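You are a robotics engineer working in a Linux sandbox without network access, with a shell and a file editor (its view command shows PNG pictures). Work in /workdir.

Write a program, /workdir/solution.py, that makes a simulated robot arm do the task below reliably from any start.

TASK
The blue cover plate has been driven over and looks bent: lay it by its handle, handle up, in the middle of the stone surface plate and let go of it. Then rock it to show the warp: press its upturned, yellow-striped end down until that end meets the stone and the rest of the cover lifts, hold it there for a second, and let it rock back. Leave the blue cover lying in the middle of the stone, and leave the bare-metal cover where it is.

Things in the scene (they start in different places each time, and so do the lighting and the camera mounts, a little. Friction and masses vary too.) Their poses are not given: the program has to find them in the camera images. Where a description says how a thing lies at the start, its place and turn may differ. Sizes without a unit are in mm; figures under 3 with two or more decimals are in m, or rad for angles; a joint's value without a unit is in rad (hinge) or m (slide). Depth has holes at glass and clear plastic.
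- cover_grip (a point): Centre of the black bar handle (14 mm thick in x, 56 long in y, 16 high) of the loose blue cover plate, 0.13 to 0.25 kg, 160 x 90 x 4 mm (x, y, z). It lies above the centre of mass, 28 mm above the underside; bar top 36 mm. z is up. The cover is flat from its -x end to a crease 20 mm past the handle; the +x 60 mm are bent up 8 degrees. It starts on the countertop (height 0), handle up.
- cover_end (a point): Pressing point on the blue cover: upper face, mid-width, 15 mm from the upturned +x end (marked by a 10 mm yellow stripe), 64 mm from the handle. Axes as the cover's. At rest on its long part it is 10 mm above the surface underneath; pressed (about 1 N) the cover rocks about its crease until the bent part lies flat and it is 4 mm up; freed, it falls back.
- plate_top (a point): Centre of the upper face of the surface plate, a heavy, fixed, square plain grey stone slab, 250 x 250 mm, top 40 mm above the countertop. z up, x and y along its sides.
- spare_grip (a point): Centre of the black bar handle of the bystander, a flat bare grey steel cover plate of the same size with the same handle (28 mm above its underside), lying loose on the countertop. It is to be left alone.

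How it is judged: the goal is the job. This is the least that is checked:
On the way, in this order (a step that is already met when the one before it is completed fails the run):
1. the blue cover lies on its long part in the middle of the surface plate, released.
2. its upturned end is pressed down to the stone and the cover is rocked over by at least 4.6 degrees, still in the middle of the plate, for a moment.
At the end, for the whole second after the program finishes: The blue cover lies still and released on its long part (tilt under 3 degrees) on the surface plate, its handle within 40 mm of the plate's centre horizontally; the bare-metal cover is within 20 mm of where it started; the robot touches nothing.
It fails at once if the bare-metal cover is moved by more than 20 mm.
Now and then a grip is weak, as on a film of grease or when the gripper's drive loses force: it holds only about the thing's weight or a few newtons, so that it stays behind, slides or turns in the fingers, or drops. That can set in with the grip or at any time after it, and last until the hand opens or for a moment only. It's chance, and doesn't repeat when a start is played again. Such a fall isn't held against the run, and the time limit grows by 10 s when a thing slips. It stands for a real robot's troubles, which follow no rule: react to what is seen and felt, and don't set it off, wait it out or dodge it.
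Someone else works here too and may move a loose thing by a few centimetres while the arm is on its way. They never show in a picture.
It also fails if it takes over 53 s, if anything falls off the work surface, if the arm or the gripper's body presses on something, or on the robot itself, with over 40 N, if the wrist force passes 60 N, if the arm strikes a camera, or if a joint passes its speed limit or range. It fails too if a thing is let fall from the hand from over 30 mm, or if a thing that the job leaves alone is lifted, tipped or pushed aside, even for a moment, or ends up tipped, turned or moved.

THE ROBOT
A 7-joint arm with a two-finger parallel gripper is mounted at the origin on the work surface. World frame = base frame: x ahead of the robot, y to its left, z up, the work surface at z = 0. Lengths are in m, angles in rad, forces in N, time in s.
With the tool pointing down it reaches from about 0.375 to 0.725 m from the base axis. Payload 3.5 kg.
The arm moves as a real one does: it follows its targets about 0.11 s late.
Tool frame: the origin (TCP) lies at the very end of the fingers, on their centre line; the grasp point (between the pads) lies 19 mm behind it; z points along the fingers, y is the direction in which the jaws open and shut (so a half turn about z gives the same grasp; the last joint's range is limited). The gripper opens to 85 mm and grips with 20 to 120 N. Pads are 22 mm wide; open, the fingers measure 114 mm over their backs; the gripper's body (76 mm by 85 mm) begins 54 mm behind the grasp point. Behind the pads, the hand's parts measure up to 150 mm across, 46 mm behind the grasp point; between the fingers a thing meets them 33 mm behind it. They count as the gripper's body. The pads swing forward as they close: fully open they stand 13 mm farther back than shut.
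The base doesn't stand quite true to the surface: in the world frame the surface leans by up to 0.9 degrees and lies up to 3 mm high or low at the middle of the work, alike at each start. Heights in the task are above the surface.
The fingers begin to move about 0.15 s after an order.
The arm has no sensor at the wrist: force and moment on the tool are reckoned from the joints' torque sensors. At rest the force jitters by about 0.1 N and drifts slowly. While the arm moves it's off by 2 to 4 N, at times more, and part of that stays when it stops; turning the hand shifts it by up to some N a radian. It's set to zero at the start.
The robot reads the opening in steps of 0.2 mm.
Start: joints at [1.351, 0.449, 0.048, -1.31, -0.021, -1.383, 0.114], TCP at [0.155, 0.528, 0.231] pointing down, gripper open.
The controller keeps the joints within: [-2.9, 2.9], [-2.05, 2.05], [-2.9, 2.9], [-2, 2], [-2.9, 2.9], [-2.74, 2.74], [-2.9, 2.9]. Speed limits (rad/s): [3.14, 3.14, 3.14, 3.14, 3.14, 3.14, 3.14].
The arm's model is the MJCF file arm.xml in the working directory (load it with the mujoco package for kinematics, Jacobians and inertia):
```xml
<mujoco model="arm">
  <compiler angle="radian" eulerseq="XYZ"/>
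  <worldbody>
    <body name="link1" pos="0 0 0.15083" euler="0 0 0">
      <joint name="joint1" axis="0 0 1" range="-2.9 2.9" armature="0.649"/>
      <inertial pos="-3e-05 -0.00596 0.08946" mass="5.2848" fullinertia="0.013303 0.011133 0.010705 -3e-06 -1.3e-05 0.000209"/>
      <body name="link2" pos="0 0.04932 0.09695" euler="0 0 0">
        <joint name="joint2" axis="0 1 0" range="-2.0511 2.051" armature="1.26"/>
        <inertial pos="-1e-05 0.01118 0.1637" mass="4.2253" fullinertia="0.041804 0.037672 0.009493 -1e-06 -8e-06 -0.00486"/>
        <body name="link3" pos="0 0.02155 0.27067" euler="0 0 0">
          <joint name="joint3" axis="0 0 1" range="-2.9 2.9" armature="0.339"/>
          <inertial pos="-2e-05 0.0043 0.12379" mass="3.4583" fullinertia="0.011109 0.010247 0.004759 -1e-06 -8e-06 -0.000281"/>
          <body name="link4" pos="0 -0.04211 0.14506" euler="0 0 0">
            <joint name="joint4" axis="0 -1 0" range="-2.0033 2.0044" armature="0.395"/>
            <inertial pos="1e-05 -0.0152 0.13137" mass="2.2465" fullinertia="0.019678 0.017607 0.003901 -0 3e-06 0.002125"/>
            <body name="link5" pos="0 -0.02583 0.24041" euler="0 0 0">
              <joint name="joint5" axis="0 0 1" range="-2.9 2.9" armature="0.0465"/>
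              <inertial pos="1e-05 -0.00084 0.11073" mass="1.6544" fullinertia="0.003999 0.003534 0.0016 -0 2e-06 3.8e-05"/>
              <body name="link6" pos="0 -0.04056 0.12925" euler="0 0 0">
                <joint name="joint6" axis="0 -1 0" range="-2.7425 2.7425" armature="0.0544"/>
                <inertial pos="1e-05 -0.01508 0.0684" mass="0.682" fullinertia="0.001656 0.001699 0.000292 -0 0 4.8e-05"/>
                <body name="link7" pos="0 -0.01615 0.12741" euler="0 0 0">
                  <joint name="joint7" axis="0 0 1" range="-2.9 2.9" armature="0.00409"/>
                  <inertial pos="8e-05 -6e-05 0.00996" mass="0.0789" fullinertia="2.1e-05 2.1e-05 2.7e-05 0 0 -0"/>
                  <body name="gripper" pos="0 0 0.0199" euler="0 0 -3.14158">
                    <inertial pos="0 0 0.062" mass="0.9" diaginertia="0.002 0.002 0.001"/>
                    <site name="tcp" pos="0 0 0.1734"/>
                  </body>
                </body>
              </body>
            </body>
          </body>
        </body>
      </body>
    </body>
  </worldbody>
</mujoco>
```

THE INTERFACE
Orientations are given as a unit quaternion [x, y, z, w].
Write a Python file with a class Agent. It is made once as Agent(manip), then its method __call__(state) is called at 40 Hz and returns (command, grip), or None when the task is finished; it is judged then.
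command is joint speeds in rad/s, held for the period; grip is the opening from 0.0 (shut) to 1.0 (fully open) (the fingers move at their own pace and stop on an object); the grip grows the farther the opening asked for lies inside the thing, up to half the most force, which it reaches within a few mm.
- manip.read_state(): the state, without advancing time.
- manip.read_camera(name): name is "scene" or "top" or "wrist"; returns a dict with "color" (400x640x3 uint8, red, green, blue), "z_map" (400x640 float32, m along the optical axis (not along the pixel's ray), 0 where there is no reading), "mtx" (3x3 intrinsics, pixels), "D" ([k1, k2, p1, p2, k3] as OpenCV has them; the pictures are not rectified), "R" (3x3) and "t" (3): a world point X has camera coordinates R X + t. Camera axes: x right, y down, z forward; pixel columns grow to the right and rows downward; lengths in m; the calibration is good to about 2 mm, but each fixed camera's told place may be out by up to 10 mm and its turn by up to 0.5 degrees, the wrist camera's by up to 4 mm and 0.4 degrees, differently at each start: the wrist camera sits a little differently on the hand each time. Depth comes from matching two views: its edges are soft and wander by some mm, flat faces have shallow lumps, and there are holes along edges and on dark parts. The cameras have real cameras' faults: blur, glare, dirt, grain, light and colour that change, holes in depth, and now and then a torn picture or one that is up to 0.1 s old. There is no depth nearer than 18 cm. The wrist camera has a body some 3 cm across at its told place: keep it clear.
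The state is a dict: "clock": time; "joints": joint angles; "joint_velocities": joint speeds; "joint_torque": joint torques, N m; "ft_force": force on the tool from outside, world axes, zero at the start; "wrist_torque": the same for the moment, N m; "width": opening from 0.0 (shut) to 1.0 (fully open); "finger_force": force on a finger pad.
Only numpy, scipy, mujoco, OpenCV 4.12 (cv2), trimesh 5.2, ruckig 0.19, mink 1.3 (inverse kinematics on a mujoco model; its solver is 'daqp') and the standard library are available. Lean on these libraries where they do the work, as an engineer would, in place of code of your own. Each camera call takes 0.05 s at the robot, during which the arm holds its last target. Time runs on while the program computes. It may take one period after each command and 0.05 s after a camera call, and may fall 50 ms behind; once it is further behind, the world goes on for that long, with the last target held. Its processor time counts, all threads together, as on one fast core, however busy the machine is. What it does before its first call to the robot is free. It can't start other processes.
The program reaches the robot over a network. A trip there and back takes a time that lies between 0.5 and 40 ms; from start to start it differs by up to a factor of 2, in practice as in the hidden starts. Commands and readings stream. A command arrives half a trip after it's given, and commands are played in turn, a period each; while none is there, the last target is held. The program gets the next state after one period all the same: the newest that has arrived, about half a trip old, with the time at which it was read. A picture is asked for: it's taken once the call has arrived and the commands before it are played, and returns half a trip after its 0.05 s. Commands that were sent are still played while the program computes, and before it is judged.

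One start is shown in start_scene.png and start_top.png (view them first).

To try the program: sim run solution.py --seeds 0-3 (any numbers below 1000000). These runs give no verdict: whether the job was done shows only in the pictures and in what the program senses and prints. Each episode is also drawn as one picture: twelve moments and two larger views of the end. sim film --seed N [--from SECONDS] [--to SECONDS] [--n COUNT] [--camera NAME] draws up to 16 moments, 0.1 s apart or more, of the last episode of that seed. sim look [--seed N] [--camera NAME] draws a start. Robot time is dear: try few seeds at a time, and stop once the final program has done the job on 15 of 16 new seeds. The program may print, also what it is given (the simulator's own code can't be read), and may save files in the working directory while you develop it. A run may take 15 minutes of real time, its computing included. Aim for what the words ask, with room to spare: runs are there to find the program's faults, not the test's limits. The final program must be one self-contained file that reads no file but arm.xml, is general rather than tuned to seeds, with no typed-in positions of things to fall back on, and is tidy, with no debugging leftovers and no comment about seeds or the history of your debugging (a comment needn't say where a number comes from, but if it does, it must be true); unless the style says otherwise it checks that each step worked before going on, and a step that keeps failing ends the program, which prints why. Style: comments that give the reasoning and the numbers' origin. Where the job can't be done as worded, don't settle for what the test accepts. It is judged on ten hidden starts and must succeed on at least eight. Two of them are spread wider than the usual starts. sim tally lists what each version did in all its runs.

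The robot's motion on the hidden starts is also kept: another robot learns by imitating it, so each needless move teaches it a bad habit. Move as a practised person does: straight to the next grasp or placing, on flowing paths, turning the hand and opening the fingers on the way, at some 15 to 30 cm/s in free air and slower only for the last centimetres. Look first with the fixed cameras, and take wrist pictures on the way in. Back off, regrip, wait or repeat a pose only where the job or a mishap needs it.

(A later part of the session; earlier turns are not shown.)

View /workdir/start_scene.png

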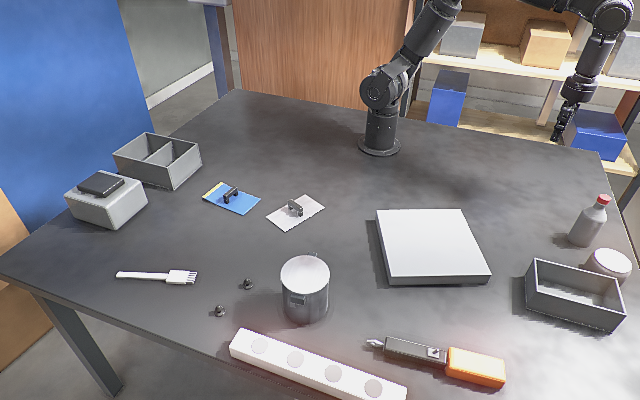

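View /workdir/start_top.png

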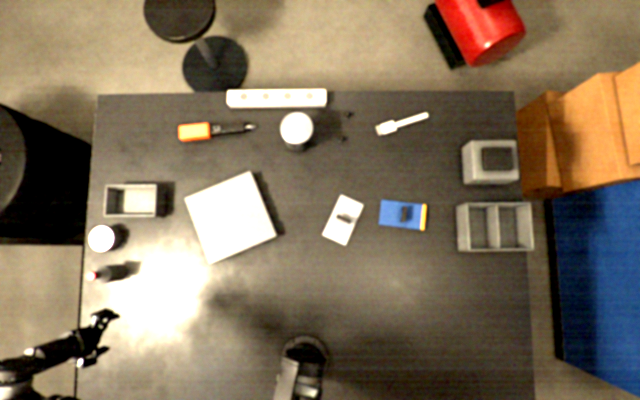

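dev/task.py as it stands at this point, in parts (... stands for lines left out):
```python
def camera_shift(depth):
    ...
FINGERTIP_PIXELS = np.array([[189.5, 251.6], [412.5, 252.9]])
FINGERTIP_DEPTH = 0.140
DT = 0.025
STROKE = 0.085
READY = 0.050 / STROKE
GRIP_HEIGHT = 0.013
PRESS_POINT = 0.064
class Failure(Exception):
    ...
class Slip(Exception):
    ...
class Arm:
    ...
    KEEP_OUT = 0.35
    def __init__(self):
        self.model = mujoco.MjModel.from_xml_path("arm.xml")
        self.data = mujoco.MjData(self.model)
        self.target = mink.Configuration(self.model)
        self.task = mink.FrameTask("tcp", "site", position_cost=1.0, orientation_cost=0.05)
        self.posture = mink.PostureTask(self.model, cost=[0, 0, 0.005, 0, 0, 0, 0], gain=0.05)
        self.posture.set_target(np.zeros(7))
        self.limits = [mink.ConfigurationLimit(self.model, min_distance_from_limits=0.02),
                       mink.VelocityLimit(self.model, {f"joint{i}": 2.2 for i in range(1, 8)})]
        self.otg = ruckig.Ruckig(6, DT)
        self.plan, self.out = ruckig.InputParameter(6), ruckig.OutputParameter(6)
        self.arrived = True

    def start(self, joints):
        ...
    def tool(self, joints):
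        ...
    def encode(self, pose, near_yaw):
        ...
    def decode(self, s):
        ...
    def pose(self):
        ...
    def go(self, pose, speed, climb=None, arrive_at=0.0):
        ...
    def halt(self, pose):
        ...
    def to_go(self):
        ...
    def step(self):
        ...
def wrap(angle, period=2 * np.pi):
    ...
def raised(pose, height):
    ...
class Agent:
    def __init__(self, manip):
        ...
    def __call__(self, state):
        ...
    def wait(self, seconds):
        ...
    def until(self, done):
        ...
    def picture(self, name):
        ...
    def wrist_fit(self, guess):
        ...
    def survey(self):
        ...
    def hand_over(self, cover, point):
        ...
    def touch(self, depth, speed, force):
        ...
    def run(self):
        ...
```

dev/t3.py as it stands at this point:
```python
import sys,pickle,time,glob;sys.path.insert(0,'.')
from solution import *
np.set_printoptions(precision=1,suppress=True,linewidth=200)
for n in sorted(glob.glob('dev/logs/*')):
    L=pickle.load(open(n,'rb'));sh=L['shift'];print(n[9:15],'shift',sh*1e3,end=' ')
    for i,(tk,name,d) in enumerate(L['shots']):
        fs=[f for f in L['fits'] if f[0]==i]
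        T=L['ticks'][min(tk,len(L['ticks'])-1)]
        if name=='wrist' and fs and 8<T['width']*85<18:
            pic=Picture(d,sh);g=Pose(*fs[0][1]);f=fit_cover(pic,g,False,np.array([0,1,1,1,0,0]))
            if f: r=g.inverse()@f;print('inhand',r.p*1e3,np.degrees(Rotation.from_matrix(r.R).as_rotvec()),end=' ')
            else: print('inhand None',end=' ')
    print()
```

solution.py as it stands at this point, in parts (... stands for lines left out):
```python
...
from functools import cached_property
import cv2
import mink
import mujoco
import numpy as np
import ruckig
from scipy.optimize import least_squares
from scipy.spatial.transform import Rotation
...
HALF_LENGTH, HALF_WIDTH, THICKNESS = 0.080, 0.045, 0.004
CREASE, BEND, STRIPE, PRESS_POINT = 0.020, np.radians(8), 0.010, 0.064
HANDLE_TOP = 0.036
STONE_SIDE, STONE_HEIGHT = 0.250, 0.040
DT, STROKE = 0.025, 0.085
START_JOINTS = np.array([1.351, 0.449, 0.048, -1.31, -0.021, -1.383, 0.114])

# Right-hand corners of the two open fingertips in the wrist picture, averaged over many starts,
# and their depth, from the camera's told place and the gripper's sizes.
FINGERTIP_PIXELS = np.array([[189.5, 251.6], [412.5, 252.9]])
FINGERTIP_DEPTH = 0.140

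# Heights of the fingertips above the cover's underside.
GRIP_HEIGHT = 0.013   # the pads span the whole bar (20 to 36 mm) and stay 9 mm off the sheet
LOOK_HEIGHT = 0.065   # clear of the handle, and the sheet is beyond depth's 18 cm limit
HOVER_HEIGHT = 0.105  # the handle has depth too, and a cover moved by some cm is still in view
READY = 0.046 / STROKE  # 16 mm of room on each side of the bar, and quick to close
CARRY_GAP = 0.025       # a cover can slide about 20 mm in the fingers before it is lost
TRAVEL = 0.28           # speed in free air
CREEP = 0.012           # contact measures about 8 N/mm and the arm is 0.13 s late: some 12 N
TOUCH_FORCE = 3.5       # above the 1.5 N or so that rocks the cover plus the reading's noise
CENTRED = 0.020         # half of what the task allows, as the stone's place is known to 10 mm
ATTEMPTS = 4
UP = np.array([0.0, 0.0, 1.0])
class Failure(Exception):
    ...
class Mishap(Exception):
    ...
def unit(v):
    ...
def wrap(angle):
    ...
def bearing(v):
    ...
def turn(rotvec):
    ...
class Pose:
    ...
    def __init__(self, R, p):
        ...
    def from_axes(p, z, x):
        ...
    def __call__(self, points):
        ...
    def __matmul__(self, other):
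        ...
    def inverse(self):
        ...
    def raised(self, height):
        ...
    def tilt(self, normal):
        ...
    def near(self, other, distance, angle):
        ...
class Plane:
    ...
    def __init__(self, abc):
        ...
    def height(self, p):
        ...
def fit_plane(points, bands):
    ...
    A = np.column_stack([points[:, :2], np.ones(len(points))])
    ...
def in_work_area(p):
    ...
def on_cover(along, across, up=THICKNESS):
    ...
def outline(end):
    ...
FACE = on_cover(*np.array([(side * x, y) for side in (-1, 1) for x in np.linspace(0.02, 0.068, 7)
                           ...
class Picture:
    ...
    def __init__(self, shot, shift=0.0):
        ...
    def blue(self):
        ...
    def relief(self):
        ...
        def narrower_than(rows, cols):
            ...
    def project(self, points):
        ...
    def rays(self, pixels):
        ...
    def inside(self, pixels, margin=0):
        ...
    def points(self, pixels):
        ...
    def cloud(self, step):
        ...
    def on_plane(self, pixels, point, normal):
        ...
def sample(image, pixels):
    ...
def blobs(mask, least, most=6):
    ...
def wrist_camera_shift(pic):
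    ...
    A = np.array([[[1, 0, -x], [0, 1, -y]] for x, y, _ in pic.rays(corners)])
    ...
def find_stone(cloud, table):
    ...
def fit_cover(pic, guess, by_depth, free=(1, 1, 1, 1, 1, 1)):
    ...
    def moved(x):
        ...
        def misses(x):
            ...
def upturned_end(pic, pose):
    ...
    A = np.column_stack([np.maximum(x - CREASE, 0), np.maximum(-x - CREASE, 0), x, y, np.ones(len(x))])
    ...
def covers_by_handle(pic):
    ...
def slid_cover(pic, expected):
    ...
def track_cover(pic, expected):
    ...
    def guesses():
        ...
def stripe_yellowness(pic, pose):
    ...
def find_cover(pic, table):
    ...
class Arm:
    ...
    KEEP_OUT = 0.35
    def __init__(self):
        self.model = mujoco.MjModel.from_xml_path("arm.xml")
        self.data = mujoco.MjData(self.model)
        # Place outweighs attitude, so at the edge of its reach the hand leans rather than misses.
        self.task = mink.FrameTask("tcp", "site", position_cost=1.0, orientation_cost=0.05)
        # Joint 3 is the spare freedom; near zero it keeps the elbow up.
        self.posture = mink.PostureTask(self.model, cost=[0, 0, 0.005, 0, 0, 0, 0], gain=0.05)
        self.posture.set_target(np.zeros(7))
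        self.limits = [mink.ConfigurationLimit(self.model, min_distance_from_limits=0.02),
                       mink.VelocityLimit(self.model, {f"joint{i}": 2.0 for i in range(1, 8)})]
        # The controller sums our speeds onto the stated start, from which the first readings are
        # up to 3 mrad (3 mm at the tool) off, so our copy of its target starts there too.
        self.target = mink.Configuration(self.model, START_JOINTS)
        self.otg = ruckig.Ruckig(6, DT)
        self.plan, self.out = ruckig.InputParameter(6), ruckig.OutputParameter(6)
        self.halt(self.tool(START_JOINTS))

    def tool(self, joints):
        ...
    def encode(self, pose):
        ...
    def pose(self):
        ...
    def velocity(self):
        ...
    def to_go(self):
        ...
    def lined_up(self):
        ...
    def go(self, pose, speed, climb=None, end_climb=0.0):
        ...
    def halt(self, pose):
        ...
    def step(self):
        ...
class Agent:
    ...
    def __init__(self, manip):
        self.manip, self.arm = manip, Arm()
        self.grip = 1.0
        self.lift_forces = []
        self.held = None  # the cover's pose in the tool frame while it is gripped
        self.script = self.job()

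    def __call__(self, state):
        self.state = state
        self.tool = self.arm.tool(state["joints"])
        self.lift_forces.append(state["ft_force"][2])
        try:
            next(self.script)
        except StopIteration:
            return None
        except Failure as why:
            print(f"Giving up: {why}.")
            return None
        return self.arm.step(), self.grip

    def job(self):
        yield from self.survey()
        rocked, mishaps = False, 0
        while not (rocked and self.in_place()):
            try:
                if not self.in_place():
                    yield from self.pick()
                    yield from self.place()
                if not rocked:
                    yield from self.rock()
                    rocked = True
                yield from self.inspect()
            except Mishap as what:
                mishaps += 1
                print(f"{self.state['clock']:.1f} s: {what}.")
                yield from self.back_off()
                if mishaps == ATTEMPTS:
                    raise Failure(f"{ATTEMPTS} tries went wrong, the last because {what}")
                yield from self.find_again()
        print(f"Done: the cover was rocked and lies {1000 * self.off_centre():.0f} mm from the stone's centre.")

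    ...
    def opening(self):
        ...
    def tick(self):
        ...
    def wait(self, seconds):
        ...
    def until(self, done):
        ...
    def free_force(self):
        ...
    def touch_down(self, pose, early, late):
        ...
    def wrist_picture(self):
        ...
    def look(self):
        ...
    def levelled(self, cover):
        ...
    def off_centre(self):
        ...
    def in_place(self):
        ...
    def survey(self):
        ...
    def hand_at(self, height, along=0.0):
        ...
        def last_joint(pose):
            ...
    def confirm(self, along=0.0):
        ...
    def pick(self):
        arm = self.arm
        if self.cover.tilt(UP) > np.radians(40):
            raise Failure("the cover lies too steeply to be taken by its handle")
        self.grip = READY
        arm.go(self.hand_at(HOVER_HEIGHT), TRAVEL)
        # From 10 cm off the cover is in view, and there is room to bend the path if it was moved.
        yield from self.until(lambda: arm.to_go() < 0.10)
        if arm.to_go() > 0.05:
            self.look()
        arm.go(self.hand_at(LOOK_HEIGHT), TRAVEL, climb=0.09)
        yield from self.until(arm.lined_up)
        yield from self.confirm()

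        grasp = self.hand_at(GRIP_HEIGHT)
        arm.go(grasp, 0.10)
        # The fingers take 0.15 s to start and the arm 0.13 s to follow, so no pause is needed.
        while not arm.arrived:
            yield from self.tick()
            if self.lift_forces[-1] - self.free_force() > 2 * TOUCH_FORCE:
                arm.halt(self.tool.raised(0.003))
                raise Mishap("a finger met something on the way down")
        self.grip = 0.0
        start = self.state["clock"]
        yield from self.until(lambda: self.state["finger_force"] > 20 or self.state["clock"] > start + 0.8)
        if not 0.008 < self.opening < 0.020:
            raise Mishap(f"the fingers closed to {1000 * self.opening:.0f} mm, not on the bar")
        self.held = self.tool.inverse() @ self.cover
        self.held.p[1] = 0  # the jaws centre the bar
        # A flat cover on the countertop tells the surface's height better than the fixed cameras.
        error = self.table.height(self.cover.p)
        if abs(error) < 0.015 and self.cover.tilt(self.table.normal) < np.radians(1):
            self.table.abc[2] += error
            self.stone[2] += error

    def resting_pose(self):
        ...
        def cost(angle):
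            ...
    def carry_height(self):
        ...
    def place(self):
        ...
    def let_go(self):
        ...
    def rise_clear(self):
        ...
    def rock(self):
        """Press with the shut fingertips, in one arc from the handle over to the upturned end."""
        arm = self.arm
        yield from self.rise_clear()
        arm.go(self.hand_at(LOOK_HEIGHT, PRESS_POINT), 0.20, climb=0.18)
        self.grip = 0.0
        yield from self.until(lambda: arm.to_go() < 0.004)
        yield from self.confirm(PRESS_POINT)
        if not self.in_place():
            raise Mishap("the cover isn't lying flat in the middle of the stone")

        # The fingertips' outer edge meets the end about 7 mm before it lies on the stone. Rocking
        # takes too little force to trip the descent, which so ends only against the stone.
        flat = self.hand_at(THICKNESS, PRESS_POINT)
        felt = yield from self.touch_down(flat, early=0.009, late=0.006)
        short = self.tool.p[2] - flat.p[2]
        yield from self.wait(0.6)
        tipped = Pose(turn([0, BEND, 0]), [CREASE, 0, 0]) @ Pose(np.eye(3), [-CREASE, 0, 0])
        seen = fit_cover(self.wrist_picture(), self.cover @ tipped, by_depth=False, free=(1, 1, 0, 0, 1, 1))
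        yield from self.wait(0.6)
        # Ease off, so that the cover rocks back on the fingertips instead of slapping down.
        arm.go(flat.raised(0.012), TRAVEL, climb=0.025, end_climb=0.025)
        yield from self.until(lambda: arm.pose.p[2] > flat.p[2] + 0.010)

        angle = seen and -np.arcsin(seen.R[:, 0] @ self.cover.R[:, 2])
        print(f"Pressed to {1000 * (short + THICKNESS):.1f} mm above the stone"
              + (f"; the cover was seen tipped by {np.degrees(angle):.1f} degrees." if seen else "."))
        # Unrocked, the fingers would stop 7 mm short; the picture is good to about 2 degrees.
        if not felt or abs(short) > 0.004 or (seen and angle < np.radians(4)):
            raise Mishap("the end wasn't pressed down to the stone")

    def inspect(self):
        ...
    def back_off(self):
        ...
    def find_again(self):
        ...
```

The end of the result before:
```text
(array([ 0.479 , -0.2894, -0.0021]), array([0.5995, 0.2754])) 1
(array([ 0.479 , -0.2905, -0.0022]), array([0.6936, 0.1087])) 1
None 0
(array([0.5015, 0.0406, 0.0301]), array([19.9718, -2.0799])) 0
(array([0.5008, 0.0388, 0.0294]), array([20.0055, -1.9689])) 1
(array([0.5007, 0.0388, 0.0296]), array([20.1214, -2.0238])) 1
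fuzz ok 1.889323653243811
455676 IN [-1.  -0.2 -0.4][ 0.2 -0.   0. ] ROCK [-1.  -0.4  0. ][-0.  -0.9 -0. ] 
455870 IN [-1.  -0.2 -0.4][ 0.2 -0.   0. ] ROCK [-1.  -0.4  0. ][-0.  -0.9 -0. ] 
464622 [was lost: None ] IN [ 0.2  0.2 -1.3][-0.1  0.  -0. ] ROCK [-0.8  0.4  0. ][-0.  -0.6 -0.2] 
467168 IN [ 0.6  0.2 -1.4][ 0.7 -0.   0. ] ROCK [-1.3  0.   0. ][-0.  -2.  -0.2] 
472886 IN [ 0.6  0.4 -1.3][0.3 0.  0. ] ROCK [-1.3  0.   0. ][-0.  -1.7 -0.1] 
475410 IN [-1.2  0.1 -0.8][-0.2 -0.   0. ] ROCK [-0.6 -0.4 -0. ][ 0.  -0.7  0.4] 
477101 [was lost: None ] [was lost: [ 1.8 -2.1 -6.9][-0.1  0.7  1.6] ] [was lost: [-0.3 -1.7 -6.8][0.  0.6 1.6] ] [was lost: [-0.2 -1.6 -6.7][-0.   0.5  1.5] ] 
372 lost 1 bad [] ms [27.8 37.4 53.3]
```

```bash
cd /workdir; python - <<'E'
s=open('solution.py').read()
def rep(a,b):
    global s
    assert s.count(a)==1,a
    s=s.replace(a,b)
rep("""# Right-hand corners of the two open fingertips in the wrist picture, averaged over many starts,
# and their depth, from the camera's told place and the gripper's sizes.""","""# Right-hand corners of the two open fingertips in the wrist picture (measured, averaged over the
# mounting errors) and their depth (from the camera's told place and the gripper's sizes).""")
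rep("        # The fingers take 0.15 s to start and the arm 0.13 s to follow, so no pause is needed.\n","")
rep("""        self.grip = 0.0
        start =""","""        self.grip = 0.0  # the fingers start 0.15 s later, just as the lagging arm settles
        start =""")
s=s.replace("lift_forces","up_forces")
rep("""        # The controller sums our speeds onto the stated start, from which the first readings are
        # up to 3 mrad (3 mm at the tool) off, so our copy of its target starts there too.
        self.target = mink.Configuration(self.model, START_JOINTS)
""","""        self.target = mink.Configuration(self.model)
""")
rep("""        self.halt(self.tool(START_JOINTS))
""","""
    def begin(self, joints):
        # The controller sums our speeds onto the stated start, from which the first readings are
        # about 3 mrad (3 mm at the tool) off, so our copy of its target starts there too.
        start = START_JOINTS if np.allclose(joints, START_JOINTS, atol=0.01) else joints
        self.target.update(start)
        self.halt(self.tool(start))
""")
rep("""        yield from self.survey()
""","""        self.arm.begin(self.state["joints"])
        yield from self.survey()
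""")
open('solution.py','w').write(s)
E
cat > dev/t6.py <<'E'
import sys,pickle,glob;sys.path.insert(0,'.')
from solution import *
for n in sorted(glob.glob('dev/logs/*')):
    L=pickle.load(open(n,'rb'))
    if not L['fits'][-1][2]: continue
    c=Pose(*L['fits'][-1][2]);pic=Picture(L['shots'][-1][2],L['shift'])
    p=pic.cloud(2)-c.p;p=p[(abs(p[:,2])<.004)&(np.hypot(p[:,0],p[:,1])<.2),:2]
    best=min(np.radians(np.arange(0,90,.5)),key=lambda a:np.prod(np.diff(np.percentile(p@turn(a*UP)[:2,:2],[.05,99.95],axis=0),axis=0)))
    print(n[9:15],(np.percentile(p@turn(best*UP)[:2,:2],[.05,99.95],axis=0).T*1e3).round().tolist())
E
python dev/t6.py; sed -n '/^class Agent/,$p' solution.py; awk 'length>112' solution.py
```

```text
445256 [[-129.0, 119.0], [-131.0, 63.0]]
445264 [[-129.0, 108.0], [-122.0, 128.0]]
445302 [[-124.0, 123.0], [-121.0, 127.0]]
445306 [[-125.0, 125.0], [-121.0, 124.0]]
446551 [[-124.0, 123.0], [-121.0, 129.0]]
446615 [[-122.0, 126.0], [-130.0, 107.0]]
451664 [[-104.0, 124.0], [-122.0, 126.0]]
451700 [[-129.0, 119.0], [-122.0, 128.0]]
452120 [[-119.0, 129.0], [-125.0, 117.0]]
453514 [[-106.0, 118.0], [-125.0, 123.0]]
453666 [[-116.0, 134.0], [-126.0, 121.0]]
454040 [[-122.0, 120.0], [-124.0, 124.0]]
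454538 [[-112.0, 119.0], [-128.0, 121.0]]
class Agent:
    """The job is written as generators; each `yield` lets one control period pass."""

    def __init__(self, manip):
        self.manip, self.arm = manip, Arm()
        self.grip = 1.0
        self.up_forces = []
        self.held = None  # the cover's pose in the tool frame while it is gripped
        self.script = self.job()

    def __call__(self, state):
        self.state = state
        self.tool = self.arm.tool(state["joints"])
        self.up_forces.append(state["ft_force"][2])
        try:
            next(self.script)
        except StopIteration:
            return None
        except Failure as why:
            print(f"Giving up: {why}.")
            return None
        return self.arm.step(), self.grip

    def job(self):
        self.arm.begin(self.state["joints"])
        yield from self.survey()
        rocked, mishaps = False, 0
        while not (rocked and self.in_place()):
            try:
                if not self.in_place():
                    yield from self.pick()
                    yield from self.place()
                if not rocked:
                    yield from self.rock()
                    rocked = True
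                yield from self.inspect()
            except Mishap as what:
                mishaps += 1
                print(f"{self.state['clock']:.1f} s: {what}.")
                yield from self.back_off()
                if mishaps == ATTEMPTS:
                    raise Failure(f"{ATTEMPTS} tries went wrong, the last because {what}")
                yield from self.find_again()
        print(f"Done: the cover was rocked and lies {1000 * self.off_centre():.0f} mm from the stone's centre.")

    # Waiting, feeling and looking

    @property
    def opening(self):
        return self.state["width"] * STROKE

    def tick(self):
        yield
        if self.held and self.opening < 0.008:  # on the 14 mm bar the fingers read about 13 mm
            self.cover, self.held = self.tool @ self.held, None
            raise Mishap("the cover slipped out of the fingers")

    def wait(self, seconds):
        for _ in range(round(seconds / DT)):
            yield from self.tick()

    def until(self, done):
        while not done():
            yield from self.tick()

    def free_force(self):
        """The reading 0.15 to 0.3 s ago. Its offset changes with the motion, so only rises count."""
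        return np.mean(self.up_forces[-12:-6])

    def touch_down(self, pose, early, late):
        """Descend until contact, expected at the pose or up to `early` above or `late` below it."""
        arm = self.arm
        arm.go(pose.raised(early), TRAVEL, climb=0.10, end_climb=-CREEP)
        creeping = False
        while not (creeping and arm.arrived):
            if not creeping and arm.pose.p[2] < pose.p[2] + early + 0.0003:
                arm.go(pose.raised(-late), TRAVEL, climb=CREEP)
                creeping = True
            yield from self.tick()
            free = self.free_force()
            if np.mean(self.up_forces[-2:]) - free > TOUCH_FORCE:
                # The target leads the tool; leaving it at most 1 mm lower bounds the force.
                lead = self.tool.p[2] - arm.pose.p[2]
                arm.halt(arm.pose.raised(max(lead - 0.001, 0)))
                yield from self.wait(0.15)
                if np.mean(self.up_forces[-3:]) - free > TOUCH_FORCE:  # a jolt wouldn't last
                    # The servo would wind the force up for as long as any lead remained.
                    arm.halt(arm.pose.raised(self.tool.p[2] - arm.pose.p[2]))
                    return True
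                creeping = True
                arm.go(pose.raised(-late), TRAVEL, climb=CREEP)
        return False

    def wrist_picture(self):
        return Picture(self.manip.read_camera("wrist"), self.shift)

    def look(self):
        """Update the cover's pose from the wrist. None if unseen, else whether it was as expected."""
        seen = track_cover(self.wrist_picture(), self.cover)
        if seen is None:
            return None
        agrees = seen.near(self.cover, 0.005, np.radians(4))
        self.cover = self.levelled(seen)
        return agrees

    def levelled(self, cover):
        """A cover within 3 degrees of level is lying flat, and the rest is measuring error."""
        if cover.tilt(self.table.normal) > np.radians(3):
            return cover
        return Pose.from_axes(cover.p, self.table.normal, cover.R[:, 0])

    def off_centre(self):
        return np.linalg.norm((self.cover.p - self.stone)[:2])

    def in_place(self):
        return self.off_centre() < CENTRED and self.cover.tilt(self.table.normal) < np.radians(3)

    # Steps

    def survey(self):
        """Find countertop, stone and cover. Averaging the two fixed cameras evens out their errors."""
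        shot = self.manip.read_camera("wrist")
        self.shift = wrist_camera_shift(Picture(shot))
        self.mount = self.tool.inverse() @ Picture(shot, self.shift).eye
        for _ in range(ATTEMPTS):
            clouds, tables, stones, covers = [], [], [], []
            for name in ("top", "scene"):
                pic = Picture(self.manip.read_camera(name))
                cloud = pic.cloud(2)
                table = fit_plane(cloud[::4], (0.03, 0.015, 0.008, 0.005))
                tables.append(table.abc)
                clouds.append(np.column_stack([cloud[:, :2], table.height(cloud)]))
                stones.append(find_stone(cloud, table))
                cover = find_cover(pic, table)
                if cover:
                    covers.append((stripe_yellowness(pic, cover), cover))
            stones = [stone for stone in stones if stone is not None]
            if stones and covers:
                break
            yield from self.wait(0.25)
        else:
            raise Failure("the fixed cameras don't show the " + ("blue cover" if stones else "stone"))
        self.table = Plane(np.mean(tables, axis=0))
        self.heights = np.vstack(clouds)
        self.stone = np.r_[np.mean(stones, axis=0), 0]
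        self.stone[2] = STONE_HEIGHT - self.table.height(self.stone)
        clearest = max(covers, key=lambda c: c[0])[1]
        middle = np.mean([c.p for _, c in covers if np.linalg.norm(c.p - clearest.p) < 0.05], axis=0)
        self.cover = Pose.from_axes(middle, self.table.normal, clearest.R[:, 0])

    def hand_at(self, height, along=0.0):
        """Tool pose square to the cover with the jaws across the bar, turned the shorter way."""
        cover, goal = self.cover, self.arm.goal
        point = cover([along, 0, height])
        ways = [Pose.from_axes(point, -cover.R[:, 2], s * cover.R[:, 1]) for s in (1, -1)]

        def last_joint(pose):
            return wrap(bearing(pose.p) - bearing(pose.R[:, 0]))

        # 2.65 keeps clear of the joint's limit of 2.9, which this estimate misses by about 0.1.
        return min((way for way in ways if abs(last_joint(way)) < 2.65),
                   key=lambda way: abs(last_joint(way) - last_joint(goal)))

    def confirm(self, along=0.0):
        """Look until a picture agrees with the last estimate, as any one may be late or torn."""
        arm = self.arm
        for _ in range(ATTEMPTS):
            agrees = self.look()
            if agrees:
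                return
            arm.go(self.hand_at(LOOK_HEIGHT if agrees is not None else HOVER_HEIGHT, along), 0.15)
            yield from self.until(lambda: arm.arrived)
        raise Mishap("the wrist camera doesn't show the cover where it should be")

    def pick(self):
        arm = self.arm
        if self.cover.tilt(UP) > np.radians(40):
            raise Failure("the cover lies too steeply to be taken by its handle")
        self.grip = READY
        arm.go(self.hand_at(HOVER_HEIGHT), TRAVEL)
        # From 10 cm off the cover is in view, and there is room to bend the path if it was moved.
        yield from self.until(lambda: arm.to_go() < 0.10)
        if arm.to_go() > 0.05:
            self.look()
        arm.go(self.hand_at(LOOK_HEIGHT), TRAVEL, climb=0.09)
        yield from self.until(arm.lined_up)
        yield from self.confirm()

        grasp = self.hand_at(GRIP_HEIGHT)
        arm.go(grasp, 0.10)
        while not arm.arrived:
            yield from self.tick()
            if self.up_forces[-1] - self.free_force() > 2 * TOUCH_FORCE:
                arm.halt(self.tool.raised(0.003))
                raise Mishap("a finger met something on the way down")
        self.grip = 0.0  # the fingers start 0.15 s later, just as the lagging arm settles
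        start = self.state["clock"]
        yield from self.until(lambda: self.state["finger_force"] > 20 or self.state["clock"] > start + 0.8)
        if not 0.008 < self.opening < 0.020:
            raise Mishap(f"the fingers closed to {1000 * self.opening:.0f} mm, not on the bar")
        self.held = self.tool.inverse() @ self.cover
        self.held.p[1] = 0  # the jaws centre the bar
        # A flat cover on the countertop tells the surface's height better than the fixed cameras.
        error = self.table.height(self.cover.p)
        if abs(error) < 0.015 and self.cover.tilt(self.table.normal) < np.radians(1):
            self.table.abc[2] += error
            self.stone[2] += error

    def resting_pose(self):
        """The cover's goal: turned as little as leaves the last joint and the pressing point in range."""
        def cost(angle):
            end = self.stone + PRESS_POINT * turn(angle * UP) @ self.cover.R[:, 0]
            joint = wrap(bearing(self.stone) - bearing(self.arm.pose.R[:, 0])) - angle
            # Low down, the upright tool reaches from 0.42 (elbow limit in arm.xml) to 0.725.
            beyond = max(abs(np.hypot(*end[:2]) - 0.575) - 0.140, 0)
            return abs(angle) + 100 * beyond + 100 * max(abs(joint) - 2.4, 0)

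        angle = min(np.radians(np.arange(-180, 181, 5)), key=cost)
        return Pose.from_axes(self.stone, self.table.normal, turn(angle * UP) @ self.cover.R[:, 0])

    def carry_height(self):
        """How far above the stone to carry, to clear all within the cover's half diagonal of the way."""
        a, b = self.cover.p[:2], self.stone[:2]
        xy = self.heights[:, :2] - a
        along = np.clip(xy @ (b - a) / max((b - a) @ (b - a), 1e-6), 0, 1)
        near = np.sum((xy - along[:, None] * (b - a)) ** 2, axis=1) < 0.10 ** 2
        highest = np.percentile(self.heights[near, 2], 99.5)  # the rest may be stray readings
        droop = HALF_LENGTH * np.sin(self.cover.tilt(self.table.normal))
        return max(highest - STONE_HEIGHT, 0) + CARRY_GAP + droop

    def place(self):
        arm = self.arm
        rest = self.resting_pose()
        above = (rest @ self.held.inverse()).raised(self.carry_height())
        # Straight up first, as the other cover may lie close. The climb outruns the level move,
        # which can therefore begin 30 mm early.
        start = arm.pose
        arm.go(start.raised(above.p[2] - start.p[2]), TRAVEL, climb=0.20)
        yield from self.until(lambda: arm.arrived or arm.pose.p[2] > max(above.p[2] - 0.030, start.p[2] + 0.010))
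        arm.go(above, TRAVEL, climb=0.20)
        yield from self.until(lambda: arm.to_go() < 0.008)

        # A weak grip may have let the cover slide, or turn about the jaws' axis. This near there
        # is only colour; if that is washed out, feel for the stone from higher up.
        pic = self.wrist_picture()
        tool = pic.eye @ self.mount.inverse()
        seen = fit_cover(pic, tool @ self.held, by_depth=False, free=(1, 1, 1, 1, 0, 0))
        early = 0.006
        if seen is None or not seen.near(tool @ self.held, 0.030, np.radians(35)):
            early = 0.020
        elif not seen.near(tool @ self.held, 0.004, np.radians(5)):
            self.held, early = tool.inverse() @ seen, 0.010
        if not (yield from self.touch_down(rest @ self.held.inverse(), early, late=0.015)):
            raise Mishap("the stone wasn't felt under the cover")

        landed, self.held = self.tool @ self.held, None
        self.cover = Pose.from_axes(landed.p, self.table.normal, landed.R[:, 0])
        self.grip = READY
        yield from self.let_go()

    def let_go(self):
        start = self.state["clock"]
        yield from self.until(lambda: self.opening > 0.018 or self.state["clock"] > start + 1.0)
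        if self.opening < 0.018:
            raise Failure("the fingers don't open")

    def rise_clear(self):
        """Straight up until the fingertips are about to clear the handle."""
        arm = self.arm
        arm.go(arm.pose.raised(self.cover.p[2] + LOOK_HEIGHT - arm.pose.p[2]), TRAVEL, climb=0.18)
        yield from self.until(lambda: arm.pose.p[2] > self.cover.p[2] + HANDLE_TOP + 0.006)

    def rock(self):
        """Press with the shut fingertips, in one arc from the handle over to the upturned end."""
        arm = self.arm
        yield from self.rise_clear()
        arm.go(self.hand_at(LOOK_HEIGHT, PRESS_POINT), 0.20, climb=0.18)
        self.grip = 0.0
        yield from self.until(lambda: arm.to_go() < 0.004)
        yield from self.confirm(PRESS_POINT)
        if not self.in_place():
            raise Mishap("the cover isn't lying flat in the middle of the stone")

        # The fingertips' outer edge meets the end about 7 mm before it lies on the stone. Rocking
        # takes too little force to trip the descent, which so ends only against the stone.
        flat = self.hand_at(THICKNESS, PRESS_POINT)
        felt = yield from self.touch_down(flat, early=0.009, late=0.006)
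        short = self.tool.p[2] - flat.p[2]
        yield from self.wait(0.6)
        tipped = Pose(turn([0, BEND, 0]), [CREASE, 0, 0]) @ Pose(np.eye(3), [-CREASE, 0, 0])
        seen = fit_cover(self.wrist_picture(), self.cover @ tipped, by_depth=False, free=(1, 1, 0, 0, 1, 1))
        yield from self.wait(0.6)
        # Ease off, so that the cover rocks back on the fingertips instead of slapping down.
        arm.go(flat.raised(0.012), TRAVEL, climb=0.025, end_climb=0.025)
        yield from self.until(lambda: arm.pose.p[2] > flat.p[2] + 0.010)

        angle = seen and -np.arcsin(seen.R[:, 0] @ self.cover.R[:, 2])
        print(f"Pressed to {1000 * (short + THICKNESS):.1f} mm above the stone"
              + (f"; the cover was seen tipped by {np.degrees(angle):.1f} degrees." if seen else "."))
        # Unrocked, the fingers would stop 7 mm short; the picture is good to about 2 degrees.
        if not felt or abs(short) > 0.004 or (seen and angle < np.radians(4)):
            raise Mishap("the end wasn't pressed down to the stone")

    def inspect(self):
        yield from self.rise_clear()
        yield from self.until(lambda: self.arm.arrived)
        yield from self.confirm()
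        if not self.in_place():
            raise Mishap("the cover didn't stay flat in the middle of the stone")

    def back_off(self):
        """Let go and rise to where the wrist camera can search for the cover."""
        arm = self.arm
        self.grip = READY
        if self.held or self.opening > 0.008:
            self.held = None
            yield from self.let_go()
        stop = arm.pose.p + 0.25 * arm.velocity  # the braking distance from full speed
        by_stone = np.linalg.norm((stop - self.stone)[:2]) < STONE_SIDE
        stop[2] = self.stone[2] + HOVER_HEIGHT - (0 if by_stone else STONE_HEIGHT)
        arm.go(Pose.from_axes(stop, -UP, arm.pose.R[:, 0]), TRAVEL, climb=0.20)
        yield from self.until(lambda: arm.arrived)

    def find_again(self):
        for _ in range(ATTEMPTS):
            if self.look() is not None:
                return
            for name in ("scene", "top"):
                seen = find_cover(Picture(self.manip.read_camera(name)), self.table)
                if seen:
                    self.cover = self.levelled(seen)
                    return
            yield from self.wait(0.25)
        raise Failure("no camera shows the blue cover lying handle up")
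        depth = np.where((depth == 0) & narrower_than(7, 7), cv2.dilate(depth, np.ones((7, 7), np.uint8)), depth)
        yield from self.until(lambda: arm.arrived or arm.pose.p[2] > max(above.p[2] - 0.030, start.p[2] + 0.010))
Traceback (most recent call last):
  File "/workdir/dev/t6.py", line 8, in <module>
    best=min(np.radians(np.arange(0,90,.5)),key=lambda a:np.prod(np.diff(np.percentile(p@turn(a*UP)[:2,:2],[.05,99.95],axis=0),axis=0)))
  File "/workdir/dev/t6.py", line 8, in <lambda>
    best=min(np.radians(np.arange(0,90,.5)),key=lambda a:np.prod(np.diff(np.percentile(p@turn(a*UP)[:2,:2],[.05,99.95],axis=0),axis=0)))
                                                                         ~~~~~~~~~~~~~^^^^^^^^^^^^^^^^^^^^^^^^^^^^^^^^^^^^^^^^
IndexError: index -1 is out of bounds for axis 0 with size 0
```

```bash
cd /workdir; python - <<'E'
s=open('solution.py').read()
def rep(a,b):
    global s
    assert s.count(a)==1,a
    s=s.replace(a,b)
rep("""        depth = np.where((depth == 0) & narrower_than(7, 7), cv2.dilate(depth, np.ones((7, 7), np.uint8)), depth)
""","""        farthest = cv2.dilate(depth, np.ones((7, 7), np.uint8))
        depth = np.where((depth == 0) & narrower_than(7, 7), farthest, depth)
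""")
rep("""        yield from self.until(lambda: arm.arrived or arm.pose.p[2] > max(above.p[2] - 0.030, start.p[2] + 0.010))
""","""        clear = max(above.p[2] - 0.030, start.p[2] + 0.010)
        yield from self.until(lambda: arm.arrived or arm.pose.p[2] > clear)
""")
open('solution.py','w').write(s)
E
sim run solution.py --seeds 1000-1007 | sed 's/(forces smoothed.*limit)//'
```

```text
seed 1000: ran (15.48 s)
  peaks : {'wrist_N': 10.43, 'joint_speed': 0.29}; upsets: ['cover was moved 30 mm at 2.7 s']
  printed:
    Pressed to 3.9 mm above the stone; the cover was seen tipped by 6.9 degrees.
    Done: the cover was rocked and lies 1 mm from the stone's centre.
seed 1001: ran (18.94 s)
  peaks : {'wrist_N': 11.85, 'joint_speed': 0.26}; upsets: ['cover was moved 31 mm at 3.5 s']
  printed:
    6.1 s: the cover slipped out of the fingers.
    Pressed to 3.4 mm above the stone; the cover was seen tipped by 6.7 degrees.
    Done: the cover was rocked and lies 1 mm from the stone's centre.
seed 1002: ran (14.49 s)
  peaks : {'wrist_N': 12.4, 'joint_speed': 0.25}
  printed:
    Pressed to 4.1 mm above the stone; the cover was seen tipped by 7.1 degrees.
    Done: the cover was rocked and lies 1 mm from the stone's centre.
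seed 1003: ran (16.46 s)
  peaks : {'wrist_N': 10.18, 'joint_speed': 0.26}; upsets: ['cover was moved 34 mm at 3.0 s']
  printed:
    Pressed to 3.7 mm above the stone; the cover was seen tipped by 6.1 degrees.
    Done: the cover was rocked and lies 2 mm from the stone's centre.
seed 1004: ran (14.27 s)
  peaks : {'wrist_N': 11.61, 'joint_speed': 0.25}; upsets: ['cover was moved 32 mm at 2.2 s']
  printed:
    Pressed to 4.0 mm above the stone; the cover was seen tipped by 6.6 degrees.
    Done: the cover was rocked and lies 1 mm from the stone's centre.
seed 1005: ran (15.38 s)
  peaks : {'wrist_N': 20.6, 'joint_speed': 0.21}
  printed:
    Pressed to 3.4 mm above the stone; the cover was seen tipped by 7.5 degrees.
    Done: the cover was rocked and lies 1 mm from the stone's centre.
seed 1006: ran (16.83 s)
  peaks : {'wrist_N': 11.08, 'joint_speed': 0.28}; upsets: ['cover was moved 27 mm at 3.4 s']
  printed:
    Pressed to 3.6 mm above the stone; the cover was seen tipped by 7.1 degrees.
    Done: the cover was rocked and lies 1 mm from the stone's centre.
seed 1007: ran (14.81 s)
  peaks : {'wrist_N': 9.2, 'joint_speed': 0.24}; upsets: ['cover was moved 19 mm at 2.5 s']
  printed:
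    Pressed to 4.3 mm above the stone; the cover was seen tipped by 6.3 degrees.
    Done: the cover was rocked and lies 2 mm from the stone's centre.
seed 1000 drawn, picture: /workdir/pics/film_40_1000.png
seed 1001 drawn, picture: /workdir/pics/film_40_1001.png
seed 1002 drawn, picture: /workdir/pics/film_40_1002.png
seed 1003 drawn, picture: /workdir/pics/film_40_1003.png
seed 1004 drawn, picture: /workdir/pics/film_40_1004.png
seed 1005 drawn, picture: /workdir/pics/film_40_1005.png
seed 1006 drawn, picture: /workdir/pics/film_40_1006.png
seed 1007 drawn, picture: /workdir/pics/film_40_1007.png
8 run
```

```bash
cd /workdir; sim run solution.py --seeds 1008-1015 | sed 's/(forces smoothed.*limit)//' | grep -v drawn; python - <<'E'
import cv2,glob,numpy as np
ims=[]
for s in range(1000,1016):
    im=cv2.imread(glob.glob(f'pics/film_*_{s}.png')[0])
    t=np.hstack([cv2.resize(im[:225,:300],(320,240)),cv2.resize(im[450:675,900:],(320,240)),cv2.resize(im[675:,:600],(320,240))]);cv2.putText(t,str(s),(5,230),0,.7,(0,255,255),2);ims.append(t)
cv2.imwrite('dev/a.png',np.vstack([np.hstack(ims[i:i+2]) for i in range(0,16,2)]))
E
sim film --seed 1005 --from 10.5 --to 14.5 --n 12 --camera wrist
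```

View /workdir/dev/a.png

```text
seed 1008: ran (14.87 s)
  peaks : {'wrist_N': 12.16, 'joint_speed': 0.25}; upsets: ['cover was moved 19 mm at 2.5 s']
  printed:
    Pressed to 3.7 mm above the stone; the cover was seen tipped by 6.6 degrees.
    Done: the cover was rocked and lies 1 mm from the stone's centre.
seed 1009: ran (13.96 s)
  peaks : {'wrist_N': 10.89, 'joint_speed': 0.2}; upsets: ['cover was moved 32 mm at 2.1 s']
  printed:
    Pressed to 3.5 mm above the stone; the cover was seen tipped by 6.7 degrees.
    Done: the cover was rocked and lies 1 mm from the stone's centre.
seed 1010: ran (15.31 s)
  peaks : {'wrist_N': 14.79, 'joint_speed': 0.21}
  printed:
    Pressed to 4.2 mm above the stone; the cover was seen tipped by 7.5 degrees.
    Done: the cover was rocked and lies 0 mm from the stone's centre.
seed 1011: ran (14.49 s)
  peaks : {'wrist_N': 8.76, 'joint_speed': 0.23}; upsets: ['cover was moved 32 mm at 2.2 s']
  printed:
    Pressed to 3.3 mm above the stone; the cover was seen tipped by 7.2 degrees.
    Done: the cover was rocked and lies 1 mm from the stone's centre.
seed 1012: ran (15.18 s)
  peaks : {'wrist_N': 9.76, 'joint_speed': 0.21}
  printed:
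    Pressed to 4.5 mm above the stone; the cover was seen tipped by 6.9 degrees.
    Done: the cover was rocked and lies 1 mm from the stone's centre.
seed 1013: ran (15.42 s)
  peaks : {'wrist_N': 9.31, 'joint_speed': 0.26}; upsets: ['cover was moved 30 mm at 2.9 s']
  printed:
    Pressed to 3.9 mm above the stone; the cover was seen tipped by 7.5 degrees.
    Done: the cover was rocked and lies 1 mm from the stone's centre.
seed 1014: ran (14.44 s)
  peaks : {'wrist_N': 16.01, 'joint_speed': 0.22}
  printed:
    Pressed to 4.1 mm above the stone; the cover was seen tipped by 7.9 degrees.
    Done: the cover was rocked and lies 1 mm from the stone's centre.
seed 1015: ran (16.82 s)
  peaks : {'wrist_N': 16.08, 'joint_speed': 0.29}; upsets: ['cover was moved 29 mm at 3.3 s']
  printed:
    Pressed to 3.7 mm above the stone; the cover was seen tipped by 7.3 degrees.
    Done: the cover was rocked and lies 0 mm from the stone's centre.
8 run
picture: /workdir/pics/part_1_1005.png
```

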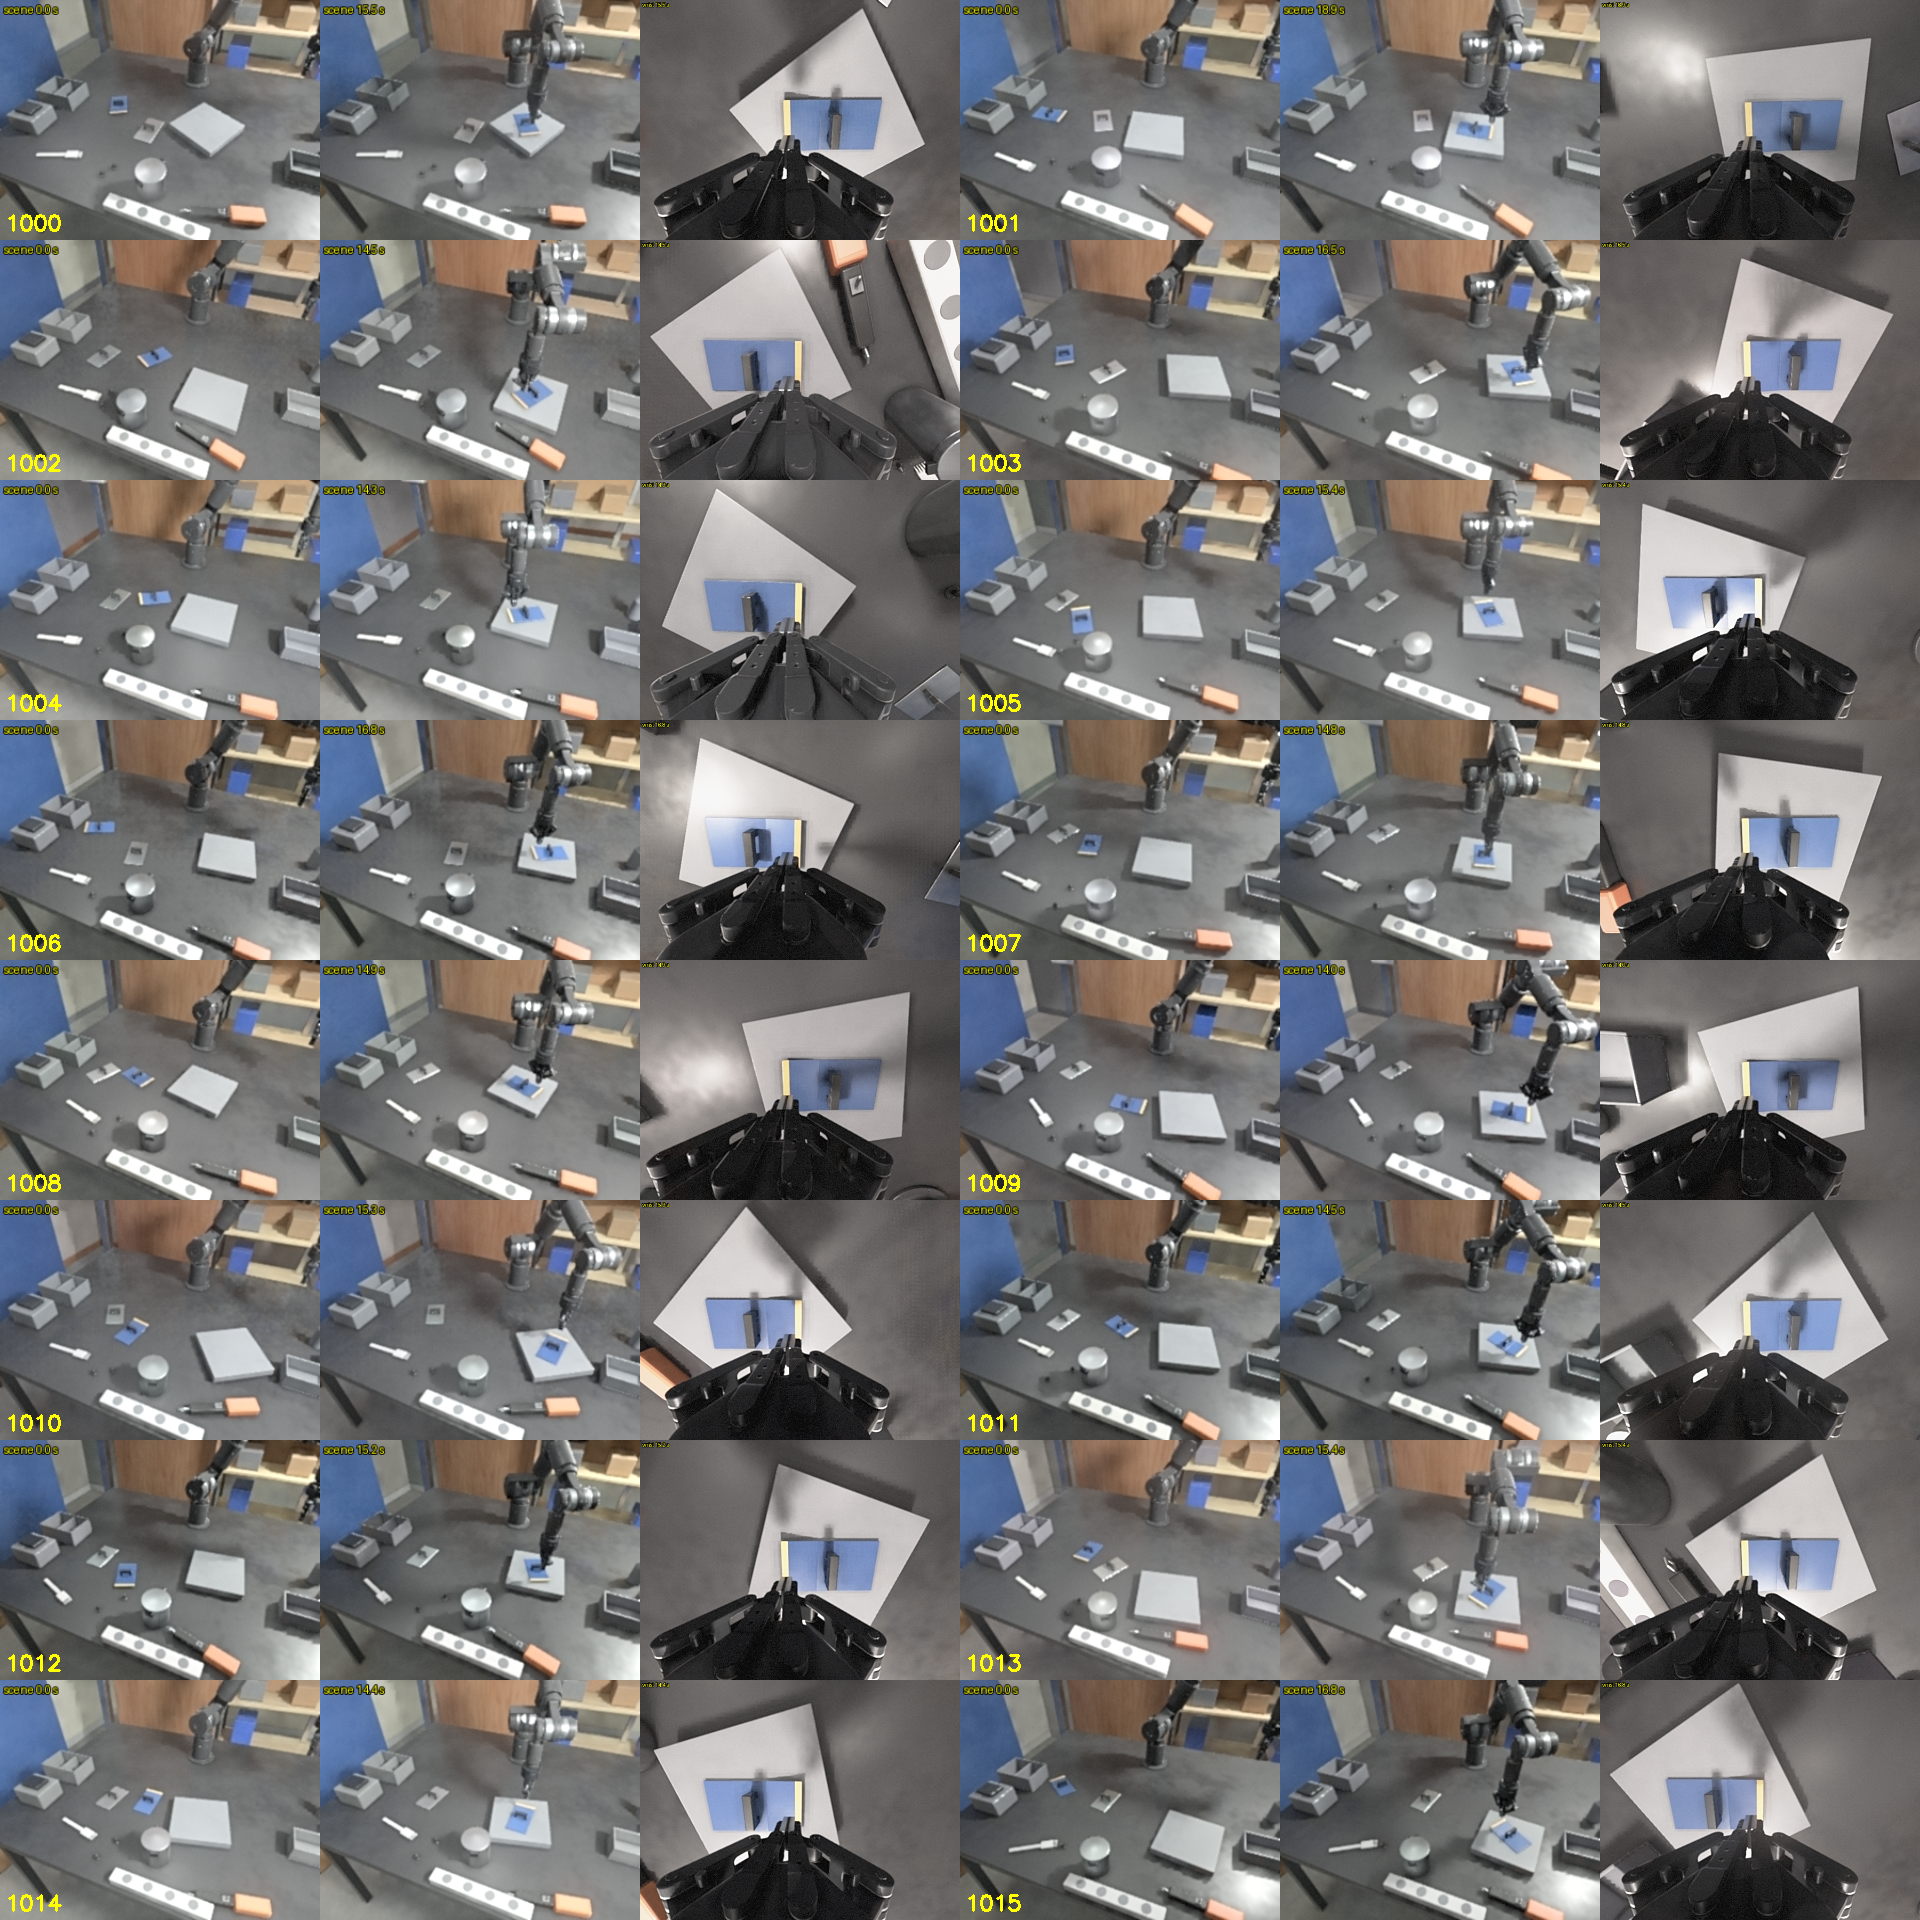

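```bash
cd /workdir; sim tally | tail -30; grep -n -i -E "seed|debug|pickle|open\(" solution.py; wc -l solution.py
```

```text
version 1, dev/grab.py: 8 runs, on seeds 0-7; peak wrist force 0 N, highest fall 0 mm, largest shift of a thing to be left alone 0 mm
version 2, dev/try.py: 4 runs, on seeds 0-3; peak wrist force 61 N, highest fall 0 mm, largest shift of a thing to be left alone 0 mm
version 3, dev/try.py: 1 runs, on seeds 0; peak wrist force 61 N, highest fall 0 mm, largest shift of a thing to be left alone 0 mm
version 4, dev/try.py: 6 runs, on seeds 0-5; peak wrist force 16 N, highest fall 0 mm, largest shift of a thing to be left alone 0 mm
version 5, dev/try.py: 8 runs, on seeds 6-13; peak wrist force 24 N, highest fall 0 mm, largest shift of a thing to be left alone 0 mm
version 6, dev/try.py: 1 runs, on seeds 2; peak wrist force 9 N, highest fall 20 mm, largest shift of a thing to be left alone 1 mm
version 7, dev/try.py: 1 runs, on seeds 4; peak wrist force 10 N, highest fall 20 mm, largest shift of a thing to be left alone 0 mm
version 8, dev/try.py: 1 runs, on seeds 3; peak wrist force 11 N, highest fall 20 mm, largest shift of a thing to be left alone 0 mm
version 9, dev/try.py: 1 runs, on seeds 1; peak wrist force 14 N, highest fall 50 mm, largest shift of a thing to be left alone 0 mm
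version 10, dev/try.py: 1 runs, on seeds 4; peak wrist force 10 N, highest fall 20 mm, largest shift of a thing to be left alone 0 mm
version 11, solution.py as it stands: 16 runs, on seeds 1000-1015; peak wrist force 21 N, highest fall 0 mm, largest shift of a thing to be left alone 0 mm
876 solution.py
```

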